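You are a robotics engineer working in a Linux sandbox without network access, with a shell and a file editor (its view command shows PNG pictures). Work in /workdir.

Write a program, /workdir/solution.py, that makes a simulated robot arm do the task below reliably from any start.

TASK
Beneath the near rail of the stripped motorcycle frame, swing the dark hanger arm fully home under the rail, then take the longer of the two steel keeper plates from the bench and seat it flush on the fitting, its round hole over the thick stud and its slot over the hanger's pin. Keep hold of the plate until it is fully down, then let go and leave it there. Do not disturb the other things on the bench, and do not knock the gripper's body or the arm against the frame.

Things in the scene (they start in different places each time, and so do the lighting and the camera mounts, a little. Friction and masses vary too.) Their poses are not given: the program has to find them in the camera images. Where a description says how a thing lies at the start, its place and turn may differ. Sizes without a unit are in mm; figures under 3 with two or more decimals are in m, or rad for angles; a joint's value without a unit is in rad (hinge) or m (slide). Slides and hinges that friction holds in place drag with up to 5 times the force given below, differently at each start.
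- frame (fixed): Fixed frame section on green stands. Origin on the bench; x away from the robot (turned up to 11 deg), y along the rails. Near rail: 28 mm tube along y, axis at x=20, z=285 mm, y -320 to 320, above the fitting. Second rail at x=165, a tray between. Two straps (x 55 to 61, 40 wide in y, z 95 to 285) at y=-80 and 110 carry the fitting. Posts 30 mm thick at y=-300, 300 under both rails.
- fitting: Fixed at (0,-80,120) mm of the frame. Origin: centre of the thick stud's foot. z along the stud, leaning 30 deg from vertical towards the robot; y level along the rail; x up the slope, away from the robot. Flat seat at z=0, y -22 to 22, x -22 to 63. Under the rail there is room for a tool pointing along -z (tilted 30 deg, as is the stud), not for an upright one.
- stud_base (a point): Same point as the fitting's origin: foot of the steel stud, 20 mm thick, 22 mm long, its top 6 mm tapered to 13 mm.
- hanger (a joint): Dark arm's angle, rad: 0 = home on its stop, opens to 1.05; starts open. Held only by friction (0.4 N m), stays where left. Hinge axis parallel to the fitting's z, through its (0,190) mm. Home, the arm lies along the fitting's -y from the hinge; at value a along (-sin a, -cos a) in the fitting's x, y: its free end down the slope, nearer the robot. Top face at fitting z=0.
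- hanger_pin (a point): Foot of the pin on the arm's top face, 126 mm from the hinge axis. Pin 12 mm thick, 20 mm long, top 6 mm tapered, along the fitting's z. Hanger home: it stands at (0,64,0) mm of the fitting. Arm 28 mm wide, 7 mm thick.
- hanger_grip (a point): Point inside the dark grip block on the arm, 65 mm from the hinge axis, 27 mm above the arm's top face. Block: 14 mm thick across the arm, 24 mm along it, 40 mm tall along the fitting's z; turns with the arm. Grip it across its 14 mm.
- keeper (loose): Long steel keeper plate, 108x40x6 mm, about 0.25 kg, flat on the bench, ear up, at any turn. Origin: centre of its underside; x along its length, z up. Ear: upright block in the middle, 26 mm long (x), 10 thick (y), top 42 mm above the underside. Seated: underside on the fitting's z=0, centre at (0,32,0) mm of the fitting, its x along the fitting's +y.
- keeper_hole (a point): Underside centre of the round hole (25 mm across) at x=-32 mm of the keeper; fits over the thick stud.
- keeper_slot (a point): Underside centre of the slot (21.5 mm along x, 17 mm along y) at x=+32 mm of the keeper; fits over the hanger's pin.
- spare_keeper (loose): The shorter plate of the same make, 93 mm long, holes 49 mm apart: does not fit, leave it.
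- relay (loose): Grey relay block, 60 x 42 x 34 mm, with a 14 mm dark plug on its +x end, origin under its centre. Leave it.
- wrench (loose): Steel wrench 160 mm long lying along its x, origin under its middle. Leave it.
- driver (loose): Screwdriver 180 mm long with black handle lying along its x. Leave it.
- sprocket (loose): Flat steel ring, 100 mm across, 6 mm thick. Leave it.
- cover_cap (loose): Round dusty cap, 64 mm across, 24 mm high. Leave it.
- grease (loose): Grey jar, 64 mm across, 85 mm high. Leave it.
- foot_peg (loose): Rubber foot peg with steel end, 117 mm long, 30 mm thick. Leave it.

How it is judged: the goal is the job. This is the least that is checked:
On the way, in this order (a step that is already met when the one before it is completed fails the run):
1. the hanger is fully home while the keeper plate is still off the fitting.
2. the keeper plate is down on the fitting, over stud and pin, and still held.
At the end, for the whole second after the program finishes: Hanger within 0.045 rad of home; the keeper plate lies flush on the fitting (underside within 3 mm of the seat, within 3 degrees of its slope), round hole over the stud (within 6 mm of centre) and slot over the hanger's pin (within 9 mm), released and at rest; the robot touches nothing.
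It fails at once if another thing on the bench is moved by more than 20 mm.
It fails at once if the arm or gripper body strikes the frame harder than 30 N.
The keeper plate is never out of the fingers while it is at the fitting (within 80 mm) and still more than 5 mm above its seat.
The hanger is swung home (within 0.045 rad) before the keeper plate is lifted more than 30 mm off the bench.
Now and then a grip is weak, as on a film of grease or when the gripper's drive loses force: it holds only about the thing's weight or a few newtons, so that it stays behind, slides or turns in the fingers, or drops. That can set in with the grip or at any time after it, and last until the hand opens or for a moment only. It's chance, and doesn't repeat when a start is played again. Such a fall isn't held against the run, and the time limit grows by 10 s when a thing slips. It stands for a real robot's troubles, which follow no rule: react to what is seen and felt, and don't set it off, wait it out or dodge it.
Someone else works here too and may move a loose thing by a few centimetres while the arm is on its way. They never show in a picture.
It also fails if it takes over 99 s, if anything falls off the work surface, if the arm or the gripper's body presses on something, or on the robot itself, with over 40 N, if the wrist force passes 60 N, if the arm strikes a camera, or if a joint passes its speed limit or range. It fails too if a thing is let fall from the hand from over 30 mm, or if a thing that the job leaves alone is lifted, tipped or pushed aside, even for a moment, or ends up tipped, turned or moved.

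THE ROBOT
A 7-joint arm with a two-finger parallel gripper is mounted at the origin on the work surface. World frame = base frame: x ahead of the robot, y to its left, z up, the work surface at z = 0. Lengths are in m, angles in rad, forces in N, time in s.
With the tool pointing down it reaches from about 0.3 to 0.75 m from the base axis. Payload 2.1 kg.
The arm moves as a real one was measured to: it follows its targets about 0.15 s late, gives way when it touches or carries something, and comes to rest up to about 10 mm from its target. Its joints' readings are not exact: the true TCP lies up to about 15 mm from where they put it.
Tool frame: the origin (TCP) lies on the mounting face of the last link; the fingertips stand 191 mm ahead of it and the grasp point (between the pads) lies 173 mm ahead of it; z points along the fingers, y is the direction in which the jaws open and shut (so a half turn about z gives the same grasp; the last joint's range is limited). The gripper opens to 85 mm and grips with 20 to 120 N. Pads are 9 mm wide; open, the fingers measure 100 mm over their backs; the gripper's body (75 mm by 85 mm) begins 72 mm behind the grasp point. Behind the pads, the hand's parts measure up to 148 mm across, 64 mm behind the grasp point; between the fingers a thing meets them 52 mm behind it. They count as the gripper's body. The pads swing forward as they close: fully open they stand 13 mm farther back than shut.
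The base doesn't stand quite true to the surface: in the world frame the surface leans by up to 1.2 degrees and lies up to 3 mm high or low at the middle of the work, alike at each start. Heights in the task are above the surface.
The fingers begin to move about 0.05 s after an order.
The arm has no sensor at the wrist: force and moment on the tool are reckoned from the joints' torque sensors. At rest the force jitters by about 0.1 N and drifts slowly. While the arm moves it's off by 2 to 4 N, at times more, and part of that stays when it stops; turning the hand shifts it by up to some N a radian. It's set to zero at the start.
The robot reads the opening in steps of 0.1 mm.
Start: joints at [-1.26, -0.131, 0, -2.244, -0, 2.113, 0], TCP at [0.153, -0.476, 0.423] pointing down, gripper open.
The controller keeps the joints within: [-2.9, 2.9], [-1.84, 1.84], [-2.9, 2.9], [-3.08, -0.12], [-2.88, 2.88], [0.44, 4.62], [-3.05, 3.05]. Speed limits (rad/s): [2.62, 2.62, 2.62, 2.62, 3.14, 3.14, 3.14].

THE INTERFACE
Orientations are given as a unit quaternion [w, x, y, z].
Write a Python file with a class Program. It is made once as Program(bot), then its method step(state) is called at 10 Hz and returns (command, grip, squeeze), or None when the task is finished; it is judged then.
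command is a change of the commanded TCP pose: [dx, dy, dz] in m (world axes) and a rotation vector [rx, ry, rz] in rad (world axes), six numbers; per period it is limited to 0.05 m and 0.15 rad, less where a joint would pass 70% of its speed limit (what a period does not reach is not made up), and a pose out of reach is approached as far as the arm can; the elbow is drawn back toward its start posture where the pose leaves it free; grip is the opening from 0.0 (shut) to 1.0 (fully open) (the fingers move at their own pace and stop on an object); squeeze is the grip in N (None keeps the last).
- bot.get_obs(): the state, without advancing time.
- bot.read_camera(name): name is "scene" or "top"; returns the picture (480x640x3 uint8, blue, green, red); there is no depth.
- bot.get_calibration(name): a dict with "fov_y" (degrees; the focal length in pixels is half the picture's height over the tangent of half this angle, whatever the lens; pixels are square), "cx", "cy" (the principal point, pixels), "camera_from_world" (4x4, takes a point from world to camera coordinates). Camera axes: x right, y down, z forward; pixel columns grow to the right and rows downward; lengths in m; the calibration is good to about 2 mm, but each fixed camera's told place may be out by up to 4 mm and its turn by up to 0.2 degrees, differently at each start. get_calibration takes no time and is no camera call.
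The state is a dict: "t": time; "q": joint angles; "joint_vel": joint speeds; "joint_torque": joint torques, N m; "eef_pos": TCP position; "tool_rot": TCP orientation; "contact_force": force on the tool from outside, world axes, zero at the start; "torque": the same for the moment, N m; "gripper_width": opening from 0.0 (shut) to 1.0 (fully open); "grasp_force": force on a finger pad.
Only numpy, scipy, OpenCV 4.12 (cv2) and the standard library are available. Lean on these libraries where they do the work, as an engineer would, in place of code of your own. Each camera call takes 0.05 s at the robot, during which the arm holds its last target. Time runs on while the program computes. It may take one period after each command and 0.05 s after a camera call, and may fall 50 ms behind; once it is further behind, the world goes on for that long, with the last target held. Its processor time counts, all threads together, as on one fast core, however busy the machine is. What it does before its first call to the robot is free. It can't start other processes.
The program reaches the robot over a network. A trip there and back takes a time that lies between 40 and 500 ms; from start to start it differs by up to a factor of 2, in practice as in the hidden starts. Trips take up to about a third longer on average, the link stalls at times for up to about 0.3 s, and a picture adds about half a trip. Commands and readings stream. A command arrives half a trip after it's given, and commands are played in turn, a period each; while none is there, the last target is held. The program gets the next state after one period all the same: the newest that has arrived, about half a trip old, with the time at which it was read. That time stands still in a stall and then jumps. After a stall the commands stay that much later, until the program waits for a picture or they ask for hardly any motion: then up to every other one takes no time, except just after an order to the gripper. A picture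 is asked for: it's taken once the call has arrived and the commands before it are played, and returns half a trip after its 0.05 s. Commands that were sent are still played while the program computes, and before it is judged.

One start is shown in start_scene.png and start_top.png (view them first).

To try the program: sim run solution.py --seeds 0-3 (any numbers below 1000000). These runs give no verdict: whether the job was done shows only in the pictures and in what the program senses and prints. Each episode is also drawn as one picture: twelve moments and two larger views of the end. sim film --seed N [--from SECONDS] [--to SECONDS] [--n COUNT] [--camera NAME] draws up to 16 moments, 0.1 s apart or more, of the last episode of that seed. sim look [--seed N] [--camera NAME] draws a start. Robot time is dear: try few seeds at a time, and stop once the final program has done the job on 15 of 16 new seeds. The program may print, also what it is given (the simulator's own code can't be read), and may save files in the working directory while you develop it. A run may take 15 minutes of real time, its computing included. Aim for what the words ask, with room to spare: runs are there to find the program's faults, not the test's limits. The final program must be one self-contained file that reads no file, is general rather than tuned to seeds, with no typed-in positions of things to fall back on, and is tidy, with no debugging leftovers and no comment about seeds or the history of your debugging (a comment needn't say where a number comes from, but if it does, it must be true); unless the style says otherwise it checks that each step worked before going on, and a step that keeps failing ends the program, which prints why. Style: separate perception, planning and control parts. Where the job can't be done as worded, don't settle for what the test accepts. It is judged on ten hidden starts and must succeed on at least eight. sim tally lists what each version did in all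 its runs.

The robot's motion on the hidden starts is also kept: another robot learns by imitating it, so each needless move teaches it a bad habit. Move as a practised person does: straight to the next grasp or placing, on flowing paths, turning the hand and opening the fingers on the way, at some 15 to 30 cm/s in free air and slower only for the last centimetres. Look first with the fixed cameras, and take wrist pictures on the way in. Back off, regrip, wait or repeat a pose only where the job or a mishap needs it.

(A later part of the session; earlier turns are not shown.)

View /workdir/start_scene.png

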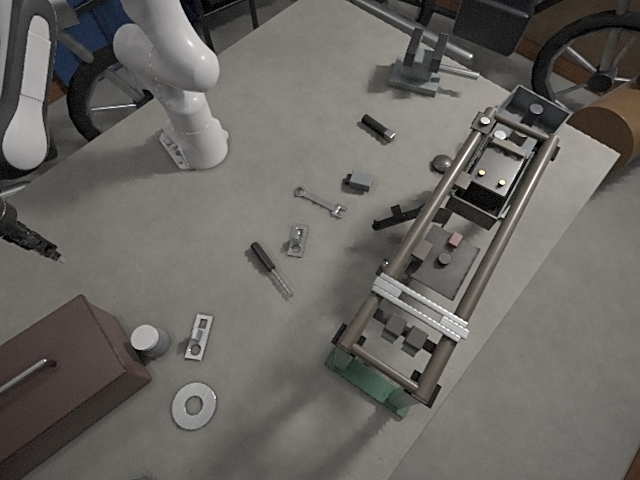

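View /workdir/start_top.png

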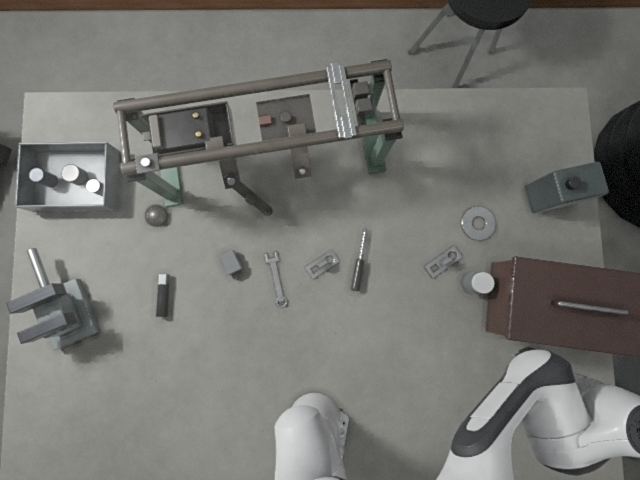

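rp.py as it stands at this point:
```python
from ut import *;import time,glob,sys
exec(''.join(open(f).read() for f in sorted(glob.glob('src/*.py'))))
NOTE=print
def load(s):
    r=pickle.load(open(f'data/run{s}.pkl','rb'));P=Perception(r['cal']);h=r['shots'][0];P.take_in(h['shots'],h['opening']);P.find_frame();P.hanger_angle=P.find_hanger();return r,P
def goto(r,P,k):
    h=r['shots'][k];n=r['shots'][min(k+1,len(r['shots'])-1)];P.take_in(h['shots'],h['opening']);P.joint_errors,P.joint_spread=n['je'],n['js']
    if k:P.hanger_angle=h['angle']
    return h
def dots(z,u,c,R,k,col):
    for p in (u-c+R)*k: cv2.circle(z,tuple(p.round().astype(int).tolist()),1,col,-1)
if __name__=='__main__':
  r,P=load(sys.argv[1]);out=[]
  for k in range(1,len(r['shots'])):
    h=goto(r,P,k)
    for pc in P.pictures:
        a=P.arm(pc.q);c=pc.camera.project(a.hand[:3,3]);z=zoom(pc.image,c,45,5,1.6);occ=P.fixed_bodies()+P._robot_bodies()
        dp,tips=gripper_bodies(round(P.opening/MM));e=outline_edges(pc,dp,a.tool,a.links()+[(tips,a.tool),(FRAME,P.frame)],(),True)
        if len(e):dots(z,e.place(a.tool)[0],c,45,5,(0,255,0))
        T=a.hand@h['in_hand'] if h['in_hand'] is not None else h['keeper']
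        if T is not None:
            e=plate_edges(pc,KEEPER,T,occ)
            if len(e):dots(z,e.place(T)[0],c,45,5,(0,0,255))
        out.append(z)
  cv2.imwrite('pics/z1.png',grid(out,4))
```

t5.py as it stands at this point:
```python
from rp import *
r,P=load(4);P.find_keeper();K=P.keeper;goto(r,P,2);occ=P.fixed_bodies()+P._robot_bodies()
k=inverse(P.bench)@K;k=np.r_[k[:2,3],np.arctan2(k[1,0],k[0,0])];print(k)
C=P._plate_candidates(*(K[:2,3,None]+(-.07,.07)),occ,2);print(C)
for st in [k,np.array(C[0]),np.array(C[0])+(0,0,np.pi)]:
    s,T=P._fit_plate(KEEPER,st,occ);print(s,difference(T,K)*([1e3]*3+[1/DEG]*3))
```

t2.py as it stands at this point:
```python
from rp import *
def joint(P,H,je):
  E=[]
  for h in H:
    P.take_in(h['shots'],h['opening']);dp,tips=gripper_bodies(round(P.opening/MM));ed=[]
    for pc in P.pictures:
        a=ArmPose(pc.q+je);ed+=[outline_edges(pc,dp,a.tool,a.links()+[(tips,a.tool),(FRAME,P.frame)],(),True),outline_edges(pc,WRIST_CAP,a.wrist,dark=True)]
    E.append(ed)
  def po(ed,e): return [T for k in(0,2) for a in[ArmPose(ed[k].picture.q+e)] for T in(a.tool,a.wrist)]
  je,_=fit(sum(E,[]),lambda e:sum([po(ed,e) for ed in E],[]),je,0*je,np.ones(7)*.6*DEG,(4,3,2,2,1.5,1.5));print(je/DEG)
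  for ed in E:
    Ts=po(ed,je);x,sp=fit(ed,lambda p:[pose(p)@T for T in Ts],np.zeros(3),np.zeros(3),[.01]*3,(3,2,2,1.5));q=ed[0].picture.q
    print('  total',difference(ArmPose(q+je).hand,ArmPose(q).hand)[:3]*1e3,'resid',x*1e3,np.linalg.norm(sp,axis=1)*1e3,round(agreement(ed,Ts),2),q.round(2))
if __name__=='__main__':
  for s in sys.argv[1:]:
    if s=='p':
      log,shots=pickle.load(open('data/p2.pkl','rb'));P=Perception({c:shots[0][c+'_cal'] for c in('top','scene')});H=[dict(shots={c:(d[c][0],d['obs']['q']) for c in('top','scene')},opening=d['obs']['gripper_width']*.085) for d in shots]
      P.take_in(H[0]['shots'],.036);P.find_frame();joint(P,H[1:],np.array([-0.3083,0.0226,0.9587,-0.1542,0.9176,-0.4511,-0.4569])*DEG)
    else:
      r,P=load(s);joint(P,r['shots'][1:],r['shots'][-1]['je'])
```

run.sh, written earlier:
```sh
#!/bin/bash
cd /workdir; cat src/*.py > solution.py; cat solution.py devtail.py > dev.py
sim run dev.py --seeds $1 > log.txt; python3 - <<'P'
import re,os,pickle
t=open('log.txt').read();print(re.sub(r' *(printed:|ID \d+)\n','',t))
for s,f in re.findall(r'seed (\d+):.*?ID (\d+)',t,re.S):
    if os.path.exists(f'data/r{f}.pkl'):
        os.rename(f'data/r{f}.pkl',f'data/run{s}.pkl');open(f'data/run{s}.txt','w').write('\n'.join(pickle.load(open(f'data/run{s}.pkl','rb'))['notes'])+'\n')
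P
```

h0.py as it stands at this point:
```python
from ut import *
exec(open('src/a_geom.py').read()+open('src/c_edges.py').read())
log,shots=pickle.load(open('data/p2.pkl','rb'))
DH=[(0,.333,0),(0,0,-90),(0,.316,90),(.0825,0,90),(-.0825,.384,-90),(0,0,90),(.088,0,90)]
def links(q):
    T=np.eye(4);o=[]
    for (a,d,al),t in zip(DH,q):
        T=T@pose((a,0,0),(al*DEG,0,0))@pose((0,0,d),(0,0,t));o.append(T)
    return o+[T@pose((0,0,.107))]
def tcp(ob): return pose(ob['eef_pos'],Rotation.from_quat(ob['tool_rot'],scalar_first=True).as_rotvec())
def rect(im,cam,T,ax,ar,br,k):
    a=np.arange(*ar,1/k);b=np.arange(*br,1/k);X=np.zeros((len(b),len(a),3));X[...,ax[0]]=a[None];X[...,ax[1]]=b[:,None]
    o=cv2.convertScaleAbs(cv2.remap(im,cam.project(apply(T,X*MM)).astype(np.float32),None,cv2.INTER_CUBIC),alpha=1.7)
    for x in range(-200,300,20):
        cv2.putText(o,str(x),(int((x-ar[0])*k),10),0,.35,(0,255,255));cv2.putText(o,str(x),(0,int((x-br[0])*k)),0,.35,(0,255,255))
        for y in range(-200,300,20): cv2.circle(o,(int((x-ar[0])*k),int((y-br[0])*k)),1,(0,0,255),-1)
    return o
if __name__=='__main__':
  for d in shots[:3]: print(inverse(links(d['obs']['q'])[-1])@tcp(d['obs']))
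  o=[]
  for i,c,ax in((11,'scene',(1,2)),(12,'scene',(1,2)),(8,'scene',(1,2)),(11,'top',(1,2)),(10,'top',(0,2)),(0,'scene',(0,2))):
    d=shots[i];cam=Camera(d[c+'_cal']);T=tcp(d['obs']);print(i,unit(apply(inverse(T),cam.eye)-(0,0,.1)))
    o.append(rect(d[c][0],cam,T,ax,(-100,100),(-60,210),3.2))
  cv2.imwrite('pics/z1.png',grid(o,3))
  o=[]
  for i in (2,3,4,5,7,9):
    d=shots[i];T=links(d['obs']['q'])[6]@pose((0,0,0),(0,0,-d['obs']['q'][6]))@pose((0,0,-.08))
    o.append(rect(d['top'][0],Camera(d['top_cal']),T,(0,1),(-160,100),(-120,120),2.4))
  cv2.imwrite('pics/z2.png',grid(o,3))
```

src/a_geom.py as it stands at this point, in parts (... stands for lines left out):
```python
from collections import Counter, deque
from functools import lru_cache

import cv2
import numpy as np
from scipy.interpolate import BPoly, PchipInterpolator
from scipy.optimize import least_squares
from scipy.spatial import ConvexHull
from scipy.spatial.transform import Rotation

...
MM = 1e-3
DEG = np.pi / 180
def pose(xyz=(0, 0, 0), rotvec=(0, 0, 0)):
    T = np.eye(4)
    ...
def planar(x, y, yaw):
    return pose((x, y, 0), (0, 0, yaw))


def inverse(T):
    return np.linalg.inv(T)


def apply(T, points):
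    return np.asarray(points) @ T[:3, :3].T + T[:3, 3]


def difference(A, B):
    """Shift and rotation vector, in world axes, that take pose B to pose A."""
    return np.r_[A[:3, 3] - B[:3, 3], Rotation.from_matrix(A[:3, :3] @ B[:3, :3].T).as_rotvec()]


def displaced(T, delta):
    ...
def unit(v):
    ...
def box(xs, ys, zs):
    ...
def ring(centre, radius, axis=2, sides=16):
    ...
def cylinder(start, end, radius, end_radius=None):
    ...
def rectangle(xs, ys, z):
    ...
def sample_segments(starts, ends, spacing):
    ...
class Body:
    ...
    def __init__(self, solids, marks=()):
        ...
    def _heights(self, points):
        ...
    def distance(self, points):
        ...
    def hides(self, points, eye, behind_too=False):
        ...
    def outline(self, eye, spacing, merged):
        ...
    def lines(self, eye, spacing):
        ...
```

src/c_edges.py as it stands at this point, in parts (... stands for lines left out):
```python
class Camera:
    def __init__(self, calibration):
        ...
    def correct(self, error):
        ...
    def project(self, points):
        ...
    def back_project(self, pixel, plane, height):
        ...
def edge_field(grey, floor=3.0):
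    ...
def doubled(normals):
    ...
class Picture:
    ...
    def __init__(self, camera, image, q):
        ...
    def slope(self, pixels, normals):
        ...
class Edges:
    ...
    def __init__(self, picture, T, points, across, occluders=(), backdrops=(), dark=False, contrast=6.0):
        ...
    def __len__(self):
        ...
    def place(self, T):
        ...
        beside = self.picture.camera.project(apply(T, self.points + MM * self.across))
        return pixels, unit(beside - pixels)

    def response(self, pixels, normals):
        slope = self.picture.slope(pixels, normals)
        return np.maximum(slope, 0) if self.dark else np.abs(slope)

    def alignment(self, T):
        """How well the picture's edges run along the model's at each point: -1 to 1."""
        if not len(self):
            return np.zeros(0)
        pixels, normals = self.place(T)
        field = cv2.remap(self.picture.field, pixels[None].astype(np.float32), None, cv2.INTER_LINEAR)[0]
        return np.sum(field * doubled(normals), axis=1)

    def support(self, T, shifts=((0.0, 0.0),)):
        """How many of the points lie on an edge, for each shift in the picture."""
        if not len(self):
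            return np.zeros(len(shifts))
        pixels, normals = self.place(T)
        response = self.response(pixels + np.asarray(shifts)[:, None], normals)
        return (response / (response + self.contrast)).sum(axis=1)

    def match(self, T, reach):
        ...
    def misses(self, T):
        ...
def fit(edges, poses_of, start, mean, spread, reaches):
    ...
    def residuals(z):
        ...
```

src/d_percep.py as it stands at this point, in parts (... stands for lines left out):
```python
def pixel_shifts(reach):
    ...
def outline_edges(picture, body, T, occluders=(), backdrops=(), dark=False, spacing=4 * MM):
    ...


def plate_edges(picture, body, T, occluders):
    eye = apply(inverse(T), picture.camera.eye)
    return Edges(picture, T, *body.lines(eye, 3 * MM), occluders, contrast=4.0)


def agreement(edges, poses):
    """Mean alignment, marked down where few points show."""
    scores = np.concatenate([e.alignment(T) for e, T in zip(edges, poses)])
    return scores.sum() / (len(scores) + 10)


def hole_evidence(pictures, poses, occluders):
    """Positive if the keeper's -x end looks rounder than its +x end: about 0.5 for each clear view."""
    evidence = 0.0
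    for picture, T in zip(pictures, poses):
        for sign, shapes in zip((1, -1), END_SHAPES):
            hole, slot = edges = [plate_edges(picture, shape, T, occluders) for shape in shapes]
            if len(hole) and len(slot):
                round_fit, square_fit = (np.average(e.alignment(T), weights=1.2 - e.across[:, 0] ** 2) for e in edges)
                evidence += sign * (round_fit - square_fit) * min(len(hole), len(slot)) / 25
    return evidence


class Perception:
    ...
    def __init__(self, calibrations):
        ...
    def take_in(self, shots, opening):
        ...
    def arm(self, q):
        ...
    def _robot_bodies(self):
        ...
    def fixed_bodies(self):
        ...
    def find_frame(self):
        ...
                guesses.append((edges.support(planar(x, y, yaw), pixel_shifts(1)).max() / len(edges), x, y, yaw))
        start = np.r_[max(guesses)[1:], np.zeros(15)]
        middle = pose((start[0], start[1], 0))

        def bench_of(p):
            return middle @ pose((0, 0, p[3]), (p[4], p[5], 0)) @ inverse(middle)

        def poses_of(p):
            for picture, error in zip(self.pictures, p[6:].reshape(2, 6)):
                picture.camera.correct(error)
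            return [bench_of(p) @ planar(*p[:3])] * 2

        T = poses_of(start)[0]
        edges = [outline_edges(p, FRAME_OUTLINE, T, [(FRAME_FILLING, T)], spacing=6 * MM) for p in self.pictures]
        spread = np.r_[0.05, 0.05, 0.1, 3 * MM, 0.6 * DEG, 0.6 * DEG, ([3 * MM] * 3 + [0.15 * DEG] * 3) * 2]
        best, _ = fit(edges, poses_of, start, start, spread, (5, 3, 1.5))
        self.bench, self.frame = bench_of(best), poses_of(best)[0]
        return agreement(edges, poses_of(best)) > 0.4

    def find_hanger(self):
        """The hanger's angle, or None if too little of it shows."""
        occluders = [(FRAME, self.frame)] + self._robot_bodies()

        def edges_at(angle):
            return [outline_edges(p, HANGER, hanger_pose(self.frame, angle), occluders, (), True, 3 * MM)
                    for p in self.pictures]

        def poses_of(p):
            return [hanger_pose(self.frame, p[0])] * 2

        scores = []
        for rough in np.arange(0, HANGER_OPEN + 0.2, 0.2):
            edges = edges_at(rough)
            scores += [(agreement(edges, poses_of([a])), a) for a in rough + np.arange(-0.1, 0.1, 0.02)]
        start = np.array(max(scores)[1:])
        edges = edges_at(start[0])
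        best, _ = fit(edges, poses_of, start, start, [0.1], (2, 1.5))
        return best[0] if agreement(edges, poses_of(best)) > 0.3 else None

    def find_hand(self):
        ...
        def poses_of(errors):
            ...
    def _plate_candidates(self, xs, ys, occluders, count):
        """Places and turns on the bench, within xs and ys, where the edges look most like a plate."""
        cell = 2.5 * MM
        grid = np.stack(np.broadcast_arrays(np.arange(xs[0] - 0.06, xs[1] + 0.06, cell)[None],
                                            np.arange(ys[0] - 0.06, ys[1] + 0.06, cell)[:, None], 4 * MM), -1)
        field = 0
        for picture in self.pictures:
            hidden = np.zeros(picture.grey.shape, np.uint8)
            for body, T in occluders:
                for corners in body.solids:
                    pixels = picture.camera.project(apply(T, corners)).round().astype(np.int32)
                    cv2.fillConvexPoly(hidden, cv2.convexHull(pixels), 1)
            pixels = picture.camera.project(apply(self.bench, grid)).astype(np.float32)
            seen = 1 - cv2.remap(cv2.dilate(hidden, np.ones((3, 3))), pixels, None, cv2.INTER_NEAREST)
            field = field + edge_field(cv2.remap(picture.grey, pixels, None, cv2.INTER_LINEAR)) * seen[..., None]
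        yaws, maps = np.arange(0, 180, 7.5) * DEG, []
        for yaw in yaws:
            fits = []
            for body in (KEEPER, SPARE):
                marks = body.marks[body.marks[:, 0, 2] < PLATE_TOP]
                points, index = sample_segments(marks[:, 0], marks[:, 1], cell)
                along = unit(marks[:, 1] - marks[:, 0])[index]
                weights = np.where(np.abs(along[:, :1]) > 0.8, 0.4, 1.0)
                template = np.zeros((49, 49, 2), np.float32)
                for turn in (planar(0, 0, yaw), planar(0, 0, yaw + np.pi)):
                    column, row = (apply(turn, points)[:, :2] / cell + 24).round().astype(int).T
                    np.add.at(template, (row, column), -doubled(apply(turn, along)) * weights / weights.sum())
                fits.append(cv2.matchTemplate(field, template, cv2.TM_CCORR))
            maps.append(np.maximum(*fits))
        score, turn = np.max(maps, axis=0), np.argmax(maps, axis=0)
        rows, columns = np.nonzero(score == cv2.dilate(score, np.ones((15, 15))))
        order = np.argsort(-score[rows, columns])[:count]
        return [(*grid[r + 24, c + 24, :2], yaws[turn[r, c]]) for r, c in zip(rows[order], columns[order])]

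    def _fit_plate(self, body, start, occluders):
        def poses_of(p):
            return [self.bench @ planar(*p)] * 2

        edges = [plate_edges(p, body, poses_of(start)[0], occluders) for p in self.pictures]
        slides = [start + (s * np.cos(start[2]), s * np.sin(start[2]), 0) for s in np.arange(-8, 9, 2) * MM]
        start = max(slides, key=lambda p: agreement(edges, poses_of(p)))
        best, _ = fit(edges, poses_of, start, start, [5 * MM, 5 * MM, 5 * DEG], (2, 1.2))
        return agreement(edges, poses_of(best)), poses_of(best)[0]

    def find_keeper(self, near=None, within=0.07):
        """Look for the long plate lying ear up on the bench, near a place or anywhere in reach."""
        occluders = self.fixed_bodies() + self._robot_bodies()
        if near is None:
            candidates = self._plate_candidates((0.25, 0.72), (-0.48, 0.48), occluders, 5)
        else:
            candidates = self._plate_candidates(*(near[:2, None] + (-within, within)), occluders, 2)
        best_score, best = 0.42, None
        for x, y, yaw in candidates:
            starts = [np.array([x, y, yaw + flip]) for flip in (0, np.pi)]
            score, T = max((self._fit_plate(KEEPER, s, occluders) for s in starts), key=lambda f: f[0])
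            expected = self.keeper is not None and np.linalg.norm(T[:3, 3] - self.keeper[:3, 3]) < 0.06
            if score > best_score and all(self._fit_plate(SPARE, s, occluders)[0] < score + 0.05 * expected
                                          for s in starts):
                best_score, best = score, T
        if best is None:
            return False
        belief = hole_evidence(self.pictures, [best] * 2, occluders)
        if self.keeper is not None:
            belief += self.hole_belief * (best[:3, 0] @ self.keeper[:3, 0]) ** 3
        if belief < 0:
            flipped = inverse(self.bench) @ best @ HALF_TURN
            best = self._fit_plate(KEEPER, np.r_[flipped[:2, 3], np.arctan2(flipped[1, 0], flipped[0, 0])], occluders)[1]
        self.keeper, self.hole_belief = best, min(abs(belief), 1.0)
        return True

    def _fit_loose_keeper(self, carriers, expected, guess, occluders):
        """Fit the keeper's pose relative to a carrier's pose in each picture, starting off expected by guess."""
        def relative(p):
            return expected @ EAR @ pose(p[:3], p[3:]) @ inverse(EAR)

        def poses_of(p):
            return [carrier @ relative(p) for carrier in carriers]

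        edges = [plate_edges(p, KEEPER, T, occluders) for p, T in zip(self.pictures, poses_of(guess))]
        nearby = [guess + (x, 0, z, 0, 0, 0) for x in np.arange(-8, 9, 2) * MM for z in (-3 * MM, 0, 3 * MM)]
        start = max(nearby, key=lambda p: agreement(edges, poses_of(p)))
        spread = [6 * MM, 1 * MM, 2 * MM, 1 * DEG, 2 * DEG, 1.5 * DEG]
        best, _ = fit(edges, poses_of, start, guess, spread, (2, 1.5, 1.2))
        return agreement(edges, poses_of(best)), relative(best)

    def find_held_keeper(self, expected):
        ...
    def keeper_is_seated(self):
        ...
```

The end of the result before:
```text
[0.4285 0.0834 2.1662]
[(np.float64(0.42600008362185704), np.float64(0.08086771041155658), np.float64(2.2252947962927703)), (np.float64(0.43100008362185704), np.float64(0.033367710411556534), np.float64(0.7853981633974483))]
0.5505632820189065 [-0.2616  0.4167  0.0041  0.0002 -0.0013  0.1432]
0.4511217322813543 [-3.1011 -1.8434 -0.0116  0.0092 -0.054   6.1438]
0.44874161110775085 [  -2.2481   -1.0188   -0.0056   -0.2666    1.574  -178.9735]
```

```bash
cd /workdir; cat > ed.py <<'E'
def edit(f,*pairs):
    s=open(f).read()
    for a,b in zip(pairs[::2],pairs[1::2]):
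        if isinstance(a,tuple):
            i=s.index(a[0]);j=s.index(a[1],i) if a[1] else len(s);s=s[:i]+b+s[j:]
        else:
            assert a in s,a
            s=s.replace(a,b)
    open(f,'w').write(s)
E
python3 - <<'E'
from ed import edit
edit('src/a_geom.py','''def apply(T, points):
    return np.asarray(points) @ T[:3, :3].T + T[:3, 3]
''','''def apply(T, points):
    """Points moved by a pose, or by each of a stack of poses."""
    return np.asarray(points) @ np.swapaxes(T[..., :3, :3], -1, -2) + (T[:3, 3] if T.ndim == 2 else T[:, None, :3, 3])
''')
edit('src/c_edges.py',('    def alignment','    def support'),'''    def alignment(self, poses):
        """How well the picture's edges run along the model's, -1 to 1: a row of points for each pose."""
        if not len(self):
            return np.zeros((len(poses), 0))
        pixels, normals = self.place(np.asarray(poses))
        field = cv2.remap(self.picture.field, pixels.astype(np.float32), None, cv2.INTER_LINEAR)
        return np.einsum("pnk,pnk->pn", field, doubled(normals))

''')
edit('src/d_percep.py',('def agreement','def hole_evidence'),'''def best_of(edges, poses_of, trials):
    """The trial parameters with the best mean alignment, marked down where few points show; and that score."""
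    poses = zip(*map(poses_of, trials))
    scores = np.concatenate([e.alignment(stack) for e, stack in zip(edges, poses)], axis=1)
    scores = scores.sum(axis=1) / (scores.shape[1] + 10)
    return np.array(trials[scores.argmax()]), scores.max()


def agreement(edges, poses):
    return best_of(edges, lambda _: poses, [None])[1]


''','e.alignment(T), weights','e.alignment([T])[0], weights',
('        scores = []\n        for rough','        edges = edges_at(start[0])'),'''        sweeps = [best_of(edges_at(rough), poses_of, rough + np.arange(-0.1, 0.1, 0.02)[:, None])
                  for rough in np.arange(0, HANGER_OPEN + 0.2, 0.2)]
        start = max(sweeps, key=lambda sweep: sweep[1])[0]
''',
('        def poses_of(p):\n            return [self.bench @ planar','        return agreement(edges, poses_of(best)), poses_of(best)[0]'),'''        def poses_of(p):
            return [start @ planar(*p)] * 2

        edges = [plate_edges(p, body, start, occluders) for p in self.pictures]
        trials = list(product(np.arange(-8, 9, 2) * MM, (-2.5 * MM, 0, 2.5 * MM), (-5 * DEG, 0, 5 * DEG)))
        first, _ = best_of(edges, poses_of, trials)
        best, _ = fit(edges, poses_of, first, first, [5 * MM, 5 * MM, 5 * DEG], (2.5, 1.8, 1.2))
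''',
'''        return [(*grid[r + 24, c + 24, :2], yaws[turn[r, c]]) for r, c in zip(rows[order], columns[order])]''',
'''        return [self.bench @ planar(*grid[r + 24, c + 24, :2], yaws[turn[r, c]])
                for r, c in zip(rows[order], columns[order])]''',
'Places and turns on the bench','Poses on the bench',
('        best_score, best = 0.42','            expected = self'),'''        if self.keeper is not None:
            candidates.append(self.keeper)
        best_score, best = 0.42, None
        for candidate in candidates:
            starts = [candidate, candidate @ HALF_TURN]
            score, T = max((self._fit_plate(KEEPER, s, occluders) for s in starts), key=lambda f: f[0])
''',
('            flipped = inverse','        self.keeper, self.hole_belief = best'),'            best = self._fit_plate(KEEPER, best @ HALF_TURN, occluders)[1]\n',
('        nearby = [guess','        spread = [6'),'''        steps = product(np.arange(-8, 9, 2) * MM, [0], (-3 * MM, 0, 3 * MM), [0], (-3 * DEG, 0, 3 * DEG), [0])
        start, _ = best_of(edges, poses_of, guess + np.array(list(steps)))
''')
edit('src/a_geom.py','from functools import lru_cache\n','from functools import lru_cache\nfrom itertools import product\n')
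E
cat > t5.py <<'E'
from rp import *
r,P=load(4);t=time.process_time();print(P.find_keeper(),P.hole_belief,P.keeper[:2],time.process_time()-t);goto(r,P,2);t=time.process_time();print(P.find_keeper(P.keeper[:3,3]),P.hole_belief,P.keeper[:2],time.process_time()-t)
h=goto(r,P,3);P.find_held_keeper(h['in_hand']@HALF_TURN)
E
OMP_NUM_THREADS=1 python3 t5.py; ./run.sh 4,7,0; for s in 4 7 0; do echo == $s; cut -c1-170 data/run$s.txt; done
```

```text
True 0.88709484679655 [[-0.559  -0.8292  0.0015  0.4285]
 [ 0.8291 -0.559  -0.0088  0.0834]] 0.452002267
True 1.0 [[-0.5629 -0.8265  0.0015  0.4282]
 [ 0.8265 -0.5629 -0.0088  0.0838]] 0.19293528599999987
held 0.6017039883428316
held 0.6017039883428316 0.48272073759138145 1.0 [-4.8543 -1.059   0.7881 -1.007   2.579   0.3307]
seed 4: ran (19.51 s, 1.24 s of it while the program computed)
  peaks (forces smoothed over 0.04 s; joint_speed as a share of its limit): {'wrist_N': 24.43, 'joint_speed': 0.52}
    Done: the hanger is home and the keeper is seated.
seed 7: ran (19.82 s, 8.81 s of it while the program computed)
  peaks (forces smoothed over 0.04 s; joint_speed as a share of its limit): {'wrist_N': 27.92, 'joint_speed': 0.54}
    Trying again: no grasp on the keeper clears the frame.
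    Trying again: no grasp on the keeper clears the frame.
    Trying again: no grasp on the keeper clears the frame.
    Stopped: pick_keeper failed 4 times, last because no grasp on the keeper clears the frame.
seed 0: ran (28.91 s, 1.84 s of it while the program computed)
  peaks (forces smoothed over 0.04 s; joint_speed as a share of its limit): {'wrist_N': 30.67, 'joint_speed': 0.54}
    Done: the hanger is home and the keeper is seated.
seed 0 drawn, picture: /workdir/pics/film_32_0.png
seed 4 drawn, picture: /workdir/pics/film_32_4.png
seed 7 drawn, picture: /workdir/pics/film_32_7.png
3 run

== 4
0.31 start [ 0.622 -0.028 -0.003] 0.760 [ 0.428  0.083 -0.001] 0.887
0.31 path 29 0.040 [-0.735 -0.08   0.782 -2.609 -0.488  3.054 -0.12 ]
0.31 cpu 0.657
3.90 end -1 [-10.759  -1.731  -3.918] [-0.702 -0.116  0.765 -2.638 -0.367  3.036 -0.183]
4.58 hand True [-3.579  1.084  0.29 ] [ 0.271 -0.838  0.142 -0.503  0.051 -0.274  0.033] [ 0.038  1.946  0.834 -0.752 -4.061 11.285]
4.58 path 12 0.026 [-0.509  0.191  0.471 -2.408 -1.25   3.015  0.49 ]
6.17 end 3 [ 1.182 -2.388 -1.331] [-0.432  0.18   0.393 -2.42  -1.186  3.041  0.441]
6.56 shut 3 12.039 70.590 [1.857 4.08  0.005]
6.56 swing 0.760 0.065 0.027 0.660 0.000 -2.706 [ -0.101   2.751 -10.431] [-0.092 -0.209 -0.15 ] 0.012 70.590
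6.67 swing 0.760 0.065 0.027 0.560 0.000 -2.659 [-0.048  2.724 -9.994] [-0.268 -0.233 -0.126] 0.012 70.409
6.76 swing 0.759 0.065 0.027 0.460 0.000 -2.378 [ 0.415  2.454 -9.035] [-0.383 -0.26  -0.154] 0.012 70.298
6.88 swing 0.734 0.065 0.027 0.360 0.000 1.605 [-3.61  -1.594 -9.907] [-0.857 -0.076  0.641] 0.012 71.215
6.97 swing 0.656 0.065 0.027 0.260 0.000 1.398 [-1.358 -1.387 -6.668] [-0.771  0.123  0.49 ] 0.012 70.810
7.08 swing 0.563 0.065 0.027 0.163 0.092 1.720 [ 2.197 -1.703  1.955] [-0.655  0.173  0.296] 0.012 69.407
7.17 swing 0.465 0.065 0.027 0.086 0.718 1.455 [ 2.739 -1.437  1.457] [-0.567  0.147  0.184] 0.012 69.713
7.26 swing 0.381 0.065 0.028 0.054 2.410 1.461 [ 2.471 -1.452  1.773] [-0.455  0.069  0.092] 0.012 69.618
7.38 swing 0.263 0.065 0.028 0.009 3.031 1.429 [ 3.25  -1.427  1.299] [-0.284 -0.038 -0.061] 0.012 69.627
7.47 swing 0.172 0.065 0.028 0.000 4.562 1.483 [ 1.881 -1.496  2.305] [-0.164 -0.09  -0.313] 0.012 69.529
7.58 swing 0.104 0.065 0.028 0.000 6.402 2.602 [ 2.605 -2.634  2.515] [-0.012 -0.161 -0.585] 0.012 69.536
7.67 swing 0.051 0.065 0.028 0.000 8.238 3.185 [ 2.83  -3.233  2.721] [ 0.14  -0.247 -0.733] 0.012 69.349
7.77 swing 0.016 0.065 0.028 0.000 10.071 2.571 [ 4.185 -2.659  2.663] [ 0.363 -0.323 -0.95 ] 0.012 69.363
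7.88 swing -0.007 0.065 0.028 -0.007 11.649 3.611 [ 3.642 -3.714  3.293] [ 0.597 -0.362 -1.199] 0.012 69.263
7.97 swing -0.021 0.065 0.028 -0.021 12.984 5.492 [ 3.514 -5.601  0.474] [ 0.776 -0.387 -1.486] 0.012 69.541
8.07 swing -0.031 0.065 0.028 -0.031 14.420 12.502 [  1.697 -12.513 -11.373] [ 0.872 -0.398 -1.716] 0.012 71.304
8.17 swing -0.034 0.065 0.028 -0.034 16.145 14.415 [  1.553 -14.428 -10.418] [ 0.779 -0.353 -1.645] 0.012 71.262
8.57 grasp [ 0. -0. -1.  0.]
8.57 path 15 0.012 [ 0.028 -0.047  0.161 -2.603  0.03   2.557 -2.   ]
10.07 end -1 [ -8.184   3.345 -18.081] [-0.004 -0.098  0.19  -2.616 -0.001  2.564 -1.907]
10.62 hand True [-4.134  0.801 -2.664] [ 0.556 -0.713  0.003 -0.705  0.308 -0.567  0.   ] [ 2.001  1.032  1.052  8.07   3.735 -3.976]
10.62 hanger 0.006 keeper [-0.344  0.372  0.004] 1.000
10.62 path 8 0.040 [ 0.089  0.15   0.096 -2.611 -0.014  2.76  -1.97 ]
10.62 cpu 0.315
11.97 end 2 [ 1.874 -2.795 -1.775] [ 0.069  0.139  0.115 -2.619 -0.007  2.754 -1.976]
12.30 shut 3 8.249 49.621 [ 0.389  0.883 -1.071]
12.30 path 15 0.017 [-0.098 -0.066 -0.031 -2.616 -0.067  3.071 -1.481]
13.87 end -1 [ 21.288 -24.53   -6.758] [-0.058 -0.109 -0.027 -2.619 -0.095  2.934 -1.56 ]
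14.49 hand True [-0.902 -0.532 -1.211] [ 0.483 -0.664  0.003 -0.768  0.237 -0.619 -0.198] [ 1.774 -2.355  0.231  1.513 -4.787 -5.682]
14.49 held 0.587
14.49 held 0.587 0.461 1.000 [-4.407  1.065  2.224  0.753 -0.18  -0.501]
14.49 path 9 0.022 [-0.103  0.065 -0.029 -2.519 -0.134  3.118 -1.424]
14.49 cpu 0.106
15.50 end -1 [ 0.371 -0.316 -3.378] [-0.091  0.053 -0.04  -2.52  -0.14   3.099 -1.413]
15.50 funnel [ 0.305  0.577 29.391]
15.50 seat [ 0.305  0.577 29.391] 26.000 0.000 0 7.580 70.217
15.59 seat [ 0.294  0.049 26.588] 22.500 1.103 0 7.580 70.218
15.68 seat [ 0.329 -0.499 24.658] 19.000 1.454 0 7.580 70.219
15.79 seat [ 0.517 -0.633 22.36 ] 15.500 2.283 0 7.580 70.211
15.89 seat [ 0.739 -0.308 19.515] 12.000 1.290 0 7.580 70.186
15.98 seat [ 0.955  0.065 16.39 ] 8.500 0.049 0 7.580 70.164
16.08 seat [ 1.134  0.285 12.762] 5.000 0.816 0 7.580 70.143
16.19 seat [0.89  0.233 8.889] 1.500 0.851 0 7.580 70.137
16.30 seat [0.429 0.002 5.59 ] -2.000 0.614 0 7.580 70.137
16.40 seat [ 0.044 -0.109  2.656] -5.500 1.691 0 7.580 70.138
16.50 seat [ 0.055 -1.571  2.011] -9.000 10.486 0 7.580 71.248
16.59 seat [ 0.045 -1.617  1.963] -12.500 12.559 0 7.580 71.549
17.00 path 8 0.018 [-0.105 -0.134 -0.02  -2.65  -0.109  3.052 -1.441]
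17.79 end -1 [ 0.515 25.121 28.926] [-0.092 -0.007 -0.036 -2.552 -0.112  3.101 -1.44 ]
18.17 seated 0.435 [ 1.068  1.872  2.532  0.613 -0.833 -0.369]
== 7
0.27 start [ 0.521 -0.085 -0.002] 0.635 [ 0.492  0.092 -0.001] 0.550
0.27 path 23 0.040 [-0.307 -0.405  0.349 -2.89   1.047  2.933  1.137]
0.27 cpu 0.661
3.31 end -1 [ 24.525   4.626 -19.61 ] [-0.536 -0.538  0.486 -2.917  1.02   2.746  1.037]
3.88 hand True [-5.397  3.713 -1.925] [ 0.541 -0.825  0.025 -0.818  0.377 -0.475 -0.013] [  3.7     0.151   5.357   2.955 -15.053  -4.871]
3.88 path 10 0.026 [-0.128 -0.094  0.228 -2.708  1.536  3.102  0.653]
5.19 end 2 [-0.13   0.008 -2.084] [-0.222 -0.108  0.317 -2.717  1.514  3.082  0.679]
5.60 shut 3 11.928 69.479 [ 0.721 -1.175  0.268]
5.60 swing 0.635 0.065 0.027 0.535 0.000 1.135 [ 1.319  1.131 -2.66 ] [-0.19   0.026 -0.128] 0.012 69.479
5.70 swing 0.635 0.065 0.027 0.435 0.000 0.967 [ 1.348  0.963 -1.953] [-0.143  0.021 -0.146] 0.012 69.426
5.80 swing 0.634 0.065 0.027 0.335 0.000 2.375 [ 0.635  2.373 -1.96 ] [-0.195  0.001 -0.001] 0.012 69.442
5.90 swing 0.622 0.065 0.027 0.235 0.000 6.837 [  0.888   6.882 -15.065] [-1.063  0.032  1.493] 0.012 73.119
6.00 swing 0.553 0.065 0.027 0.153 0.615 6.259 [-1.079  6.232 -2.739] [-1.204  0.145  1.527] 0.012 72.205
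6.10 swing 0.467 0.065 0.027 0.087 1.582 5.712 [ 0.171  5.733 -2.942] [-1.211  0.219  1.503] 0.012 72.233
6.19 swing 0.379 0.065 0.027 0.054 3.189 7.528 [-1.402  7.499 -2.02 ] [-1.111  0.244  1.413] 0.012 72.197
6.29 swing 0.288 0.065 0.027 0.019 4.295 7.823 [-1.225  7.812 -3.598] [-1.012  0.249  1.257] 0.012 72.037
6.38 swing 0.214 0.065 0.027 0.000 5.579 7.509 [-1.257  7.492 -2.124] [-0.942  0.235  1.063] 0.012 71.846
6.49 swing 0.148 0.065 0.027 0.000 7.419 7.528 [-1.908  7.504 -2.241] [-0.822  0.202  0.785] 0.012 71.573
6.60 swing 0.097 0.065 0.027 0.000 9.261 7.623 [-1.027  7.619 -2.555] [-0.723  0.165  0.563] 0.012 71.305
6.69 swing 0.065 0.065 0.027 0.000 11.101 8.697 [-2.66   8.672 -0.586] [-0.611  0.139  0.349] 0.012 71.030
6.80 swing 0.041 0.065 0.027 0.000 12.940 10.737 [-0.924 10.736 -1.011] [-0.437  0.111  0.063] 0.012 70.643
6.90 swing 0.027 0.065 0.027 0.000 14.779 11.344 [-1.495 11.348 -0.834] [-0.252  0.086 -0.22 ] 0.012 70.337
7.00 swing 0.015 0.065 0.027 0.000 16.618 13.367 [-0.69  13.374 -1.378] [-0.064  0.065 -0.503] 0.012 69.994
7.09 swing 0.005 0.065 0.027 0.000 18.458 14.455 [-0.625 14.465 -0.934] [ 0.118  0.047 -0.777] 0.012 69.796
7.20 swing -0.007 0.065 0.027 -0.007 20.079 15.922 [-1.36  15.951 -1.875] [ 0.338  0.025 -1.11 ] 0.012 69.644
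7.30 swing -0.017 0.065 0.027 -0.017 21.571 16.740 [-1.295 16.778 -1.654] [ 0.543  0.005 -1.419] 0.012 69.588
7.40 swing -0.024 0.065 0.027 -0.024 23.183 19.659 [-2.093 19.722 -3.721] [ 0.652 -0.012 -1.563] 0.012 69.851
7.48 swing -0.026 0.065 0.027 -0.026 24.981 21.631 [-2.247 21.691 -5.709] [ 0.615 -0.018 -1.47 ] 0.012 70.210
7.90 grasp [ 0.469  0.302 -0.83   0.   ]
7.90 path 21 0.003 [-1.2   -0.558  1.745 -2.594 -0.099  2.758  2.237]
7.90 cpu 0.523
10.50 end -1 [  4.395   2.936 -17.518] [-1.062 -0.547  1.616 -2.642  0.032  2.768  2.101]
11.03 hand True [0.193 3.979 1.742] [ 1.213 -0.571 -0.426 -0.913  0.443 -0.2   -0.02 ] [ 1.18   1.695 -1.797  1.404  7.063  2.751]
11.03 hanger 0.007 keeper [-0.414  0.202  0.001] 0.897
11.03 MISHAP no grasp on the keeper clears the frame
11.03 MISHAP no grasp on the keeper clears the frame
11.03 MISHAP no grasp on the keeper clears the frame
11.03 MISHAP no grasp on the keeper clears the frame
11.03 cpu 6.677
== 0
0.40 start [ 0.579 -0.05  -0.001] 0.869 [ 0.528  0.144 -0.   ] 1.000
0.40 path 27 0.040 [-0.592 -0.227  0.703 -2.772 -0.08   3.099 -0.31 ]
0.40 cpu 0.654
3.83 end -1 [-20.318   4.103 -11.167] [-0.481 -0.287  0.615 -2.811  0.174  3.041 -0.458]
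4.52 hand True [-1.277  0.695  1.195] [ 0.305 -0.521 -0.062 -0.065 -0.056 -0.517 -0.204] [  1.498  -0.659   2.537   0.008 -10.734   4.364]
4.52 path 24 0.026 [-1.862 -0.168  1.903 -2.679 -0.317  3.248 -0.114]
7.42 end 4 [ 0.165 -0.003 -3.807] [-1.801 -0.152  1.848 -2.688 -0.274  3.241 -0.156]
7.83 shut 3 11.593 70.279 [ 0.192  2.622 -2.939]
7.83 swing 0.869 0.065 0.027 0.769 0.000 -0.569 [-12.603   0.618 -23.385] [-0.057 -0.295  0.086] 0.012 70.279
7.92 swing 0.869 0.065 0.027 0.669 0.000 -0.812 [-11.499   0.856 -19.869] [-0.04  -0.328  0.088] 0.012 69.806
8.00 swing 0.869 0.065 0.027 0.569 0.000 -1.003 [-11.621   1.046 -19.932] [-0.04  -0.328  0.089] 0.012 69.808
8.12 swing 0.865 0.065 0.027 0.469 0.000 4.101 [ -9.676  -4.251 -12.517] [-0.57  -0.257  0.997] 0.012 68.688
8.21 swing 0.855 0.065 0.027 0.455 2.811 3.208 [-9.872 -3.75  -8.138] [-1.668 -0.052  2.846] 0.011 72.131
8.32 swing 0.760 0.065 0.027 0.360 2.955 6.130 [-6.641 -6.435 -0.56 ] [-1.503 -0.19   2.168] 0.011 69.798
8.42 swing 0.672 0.065 0.027 0.272 3.311 6.944 [-9.063 -7.341 -7.208] [-1.577 -0.095  2.309] 0.011 70.761
8.51 swing 0.592 0.065 0.027 0.192 3.932 9.174 [-3.818 -9.371  6.71 ] [-1.282 -0.05   1.983] 0.011 69.086
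8.62 swing 0.528 0.065 0.027 0.128 5.044 9.013 [-10.731  -9.462  -8.877] [-1.403  0.033  2.146] 0.011 71.123
8.72 swing 0.451 0.065 0.027 0.081 6.441 9.217 [-8.655 -9.608 -4.348] [-1.449  0.013  2.235] 0.011 70.519
8.82 swing 0.359 0.065 0.027 0.046 7.774 10.937 [ -7.41  -11.299  -1.1  ] [-1.549  0.053  2.275] 0.011 70.037
8.91 swing 0.288 0.065 0.027 0.019 9.024 10.820 [ -7.658 -11.178  -1.165] [-1.574  0.039  2.138] 0.011 69.734
9.03 swing 0.204 0.065 0.027 0.000 10.119 13.612 [ -8.337 -13.97   -1.005] [-1.534 -0.003  1.916] 0.011 69.462
9.11 swing 0.156 0.065 0.027 0.000 11.784 12.934 [ -6.597 -13.243   5.448] [-1.511 -0.011  1.819] 0.011 68.727
9.22 swing 0.111 0.065 0.027 0.000 13.430 12.228 [ -5.224 -12.515  14.44 ] [-1.576  0.104  1.895] 0.011 68.813
9.32 swing 0.080 0.065 0.027 0.000 15.077 12.547 [ -4.005 -12.761  14.22 ] [-1.52   0.122  1.753] 0.011 68.932
9.43 swing 0.051 0.065 0.027 0.000 16.714 15.168 [ -4.436 -15.377  13.852] [-1.312  0.023  1.424] 0.011 68.747
9.53 swing 0.035 0.065 0.027 0.000 18.344 15.115 [ -3.605 -15.284  14.967] [-1.104 -0.044  1.192] 0.011 68.558
9.62 swing 0.023 0.065 0.027 0.000 19.976 16.501 [ -4.021 -16.654  13.779] [-0.888 -0.102  0.925] 0.011 68.486
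9.71 swing 0.014 0.065 0.027 0.000 21.609 17.544 [ -4.702 -17.691  13.561] [-0.726 -0.145  0.726] 0.011 68.458
9.82 swing 0.006 0.064 0.027 0.000 23.239 20.711 [ -5.335 -20.823   9.418] [-0.548 -0.188  0.507] 0.011 69.033
9.92 swing 0.004 0.064 0.027 0.000 24.866 22.753 [ -5.571 -22.843   6.844] [-0.446 -0.183  0.45 ] 0.011 69.378
10.42 grasp [ 0. -0. -1.  0.]
10.42 path 32 0.017 [-0.246  0.235  0.616 -2.189 -0.187  2.374 -2.559]
10.42 cpu 0.116
13.61 end -1 [  2.146 -16.983 -13.304] [-0.386  0.151  0.729 -2.279 -0.179  2.445 -2.356]
14.31 hand True [-3.014  3.961 -0.854] [ 0.248 -0.453  0.207 -0.159  1.008 -0.56  -0.636] [ 0.964 -2.167  3.456 -5.731 -4.687  8.046]
14.31 hanger 0.008 keeper [-0.101  0.314  0.002] 1.000
14.31 path 11 0.033 [-0.026  0.39   0.279 -2.228 -0.193  2.596 -2.652]
14.31 cpu 0.368
16.22 end 4 [ 3.203 -2.213  0.521] [-0.05   0.387  0.302 -2.237 -0.222  2.594 -2.629]
16.62 shut 3 7.692 70.862 [-0.932 -2.62  -0.013]
16.62 path 44 0.024 [-0.338 -0.178  0.227 -2.733  0.31   3.078  1.338]
21.02 end -1 [-12.316  28.73  -15.098] [-0.327 -0.273  0.26  -2.807  0.39   3.027  1.055]
21.77 hand True [-0.542  0.726 -0.7  ] [ 0.228 -0.45   0.319 -0.252  1.003 -0.516 -0.418] [ -1.489  -4.266   2.331 -17.553  -8.587  -8.156]
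21.77 held 0.488
21.77 held 0.488 0.270 1.000 [ 3.319  0.836  2.217  0.42   0.063 -1.416]
21.77 path 9 0.020 [-0.317 -0.035  0.182 -2.642  0.236  3.135  1.351]
21.77 cpu 0.499
23.24 end -1 [ 0.831  2.844 -8.434] [-0.369 -0.07   0.236 -2.654  0.261  3.105  1.313]
23.24 funnel [-1.04   3.142 34.407]
23.35 funnel [-1.633  2.95  29.958]
23.45 funnel [-2.327  2.15  27.412]
23.53 funnel [-2.919  1.424 26.02 ]
23.63 funnel [-3.126  0.591 25.303]
23.74 funnel [-2.6   -0.061 25.33 ]
23.81 funnel [-2.106 -0.277 25.399]
23.81 seat [-2.106 -0.277 25.399] 26.000 0.000 0 7.357 75.663
23.95 seat [-1.204 -0.478 25.472] 22.500 -0.528 0 7.357 75.651
24.04 seat [-0.835 -0.564 25.504] 19.000 -1.153 0 7.357 75.645
24.06 seat [-0.783 -0.576 25.51 ] 15.500 -1.358 0 7.357 75.644
24.06 seat [-0.783 -0.576 25.51 ] 12.000 -1.358 0 7.357 75.644
24.33 seat [-0.049  0.791 21.581] 8.500 0.384 0 7.357 75.635
24.45 seat [-0.027  0.917 19.191] 5.000 0.713 0 7.357 75.633
24.50 seat [-0.075  0.635 18.596] 1.500 0.945 0 7.357 75.633
24.64 seat [ 0.006  0.224 16.221] -2.000 1.723 0 7.357 75.633
24.73 seat [ 0.174  0.267 13.593] -4.000 1.623 0 7.357 75.632
24.84 seat [0.288 0.287 9.73 ] -4.000 0.308 0 7.357 75.632
24.94 seat [0.284 0.289 5.905] -6.270 0.413 0 7.357 75.631
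25.04 seat [-0.005 -0.364  2.929] -9.770 19.133 0 7.357 78.103
25.14 seat [ 0.183 -1.361  3.183] -13.071 8.371 0 7.357 76.826
25.23 seat [ 0.212 -1.429  3.186] -12.817 8.400 0 7.357 76.822
26.04 path 8 0.018 [-0.243 -0.257  0.105 -2.769  0.217  3.045  1.389]
26.83 end -1 [ -0.812 -28.45   59.096] [-0.302 -0.004  0.17  -2.626  0.227  3.174  1.393]
27.51 seated 0.385 [2.243 1.875 2.891 0.435 0.119 0.113]
```

```bash
cd /workdir; python3 rp.py 4; cp pics/z1.png pics/z2.png; python3 rp.py 0; python3 t2.py 4 0 7
```

View /workdir/pics/z1.png

View /workdir/pics/film_32_7.png

```text
[ 0.4877 -0.6938  0.0163 -0.693   0.1788 -0.6614 -0.391 ]
  total [-6.6493  0.8477 -3.4007] resid [0.217  0.0501 2.2722] [0.4426 0.4468 0.7622] 0.51 [-0.75 -0.08  0.8  -2.61 -0.5   3.04 -0.11]
  total [-7.6704  2.213  -0.2194] resid [-0.1647  0.3118  0.11  ] [0.4205 0.4605 0.8838] 0.56 [ 0.02 -0.04  0.16 -2.61  0.01  2.57 -1.99]
  total [-5.5582  5.3261 -1.7151] resid [-0.4909 -0.175  -0.871 ] [0.4185 0.3027 0.7694] 0.67 [-0.09 -0.06 -0.04 -2.61 -0.08  3.07 -1.48]
  total [-5.5253  5.1769 -1.919 ] resid [ 1.0328 -0.6764  0.6057] [0.614  0.4432 0.917 ] 0.41 [-0.1  -0.09 -0.03 -2.62 -0.12  3.09 -1.44]
[ 0.4071 -0.4033  0.1586 -0.2196  0.8939 -0.4942 -0.3637]
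  total [-2.9134  2.0637 -0.8959] resid [ 0.5136 -0.3886  1.7575] [0.4428 0.4376 0.8753] 0.54 [-0.64 -0.23  0.77 -2.77  0.01  3.09 -0.37]
  total [-5.44    4.9947  1.101 ] resid [ 0.6141 -1.2681  0.873 ] [0.3738 0.6159 0.9698] 0.6 [-0.27  0.25  0.63 -2.19 -0.18  2.39 -2.54]
  total [-1.9397  4.8408 -0.264 ] resid [-0.6331  0.0135 -0.4572] [0.3938 0.2981 0.7652] 0.61 [-0.36 -0.16  0.26 -2.71  0.39  3.07  1.27]
  total [-1.8539  4.5577 -0.3667] resid [-0.8158  1.0201 -0.7135] [0.6137 0.3731 0.8499] 0.4 [-0.3  -0.23  0.16 -2.75  0.24  3.07  1.38]
[ 1.3055 -0.5876 -0.6136 -0.9471  0.3529 -0.1471  0.0278]
  total [-6.1338  4.4391 -3.1584] resid [ 0.2425 -0.2907  0.9706] [0.4449 0.314  0.7281] 0.59 [-0.46 -0.42  0.51 -2.88  1.13  2.88  1.07]
  total [-6.3741 -3.6207 -1.4691] resid [-0.1486 -0.4863  2.1291] [0.4008 0.5522 0.971 ] 0.56 [-1.17 -0.59  1.73 -2.59  0.    2.77  2.17]
```

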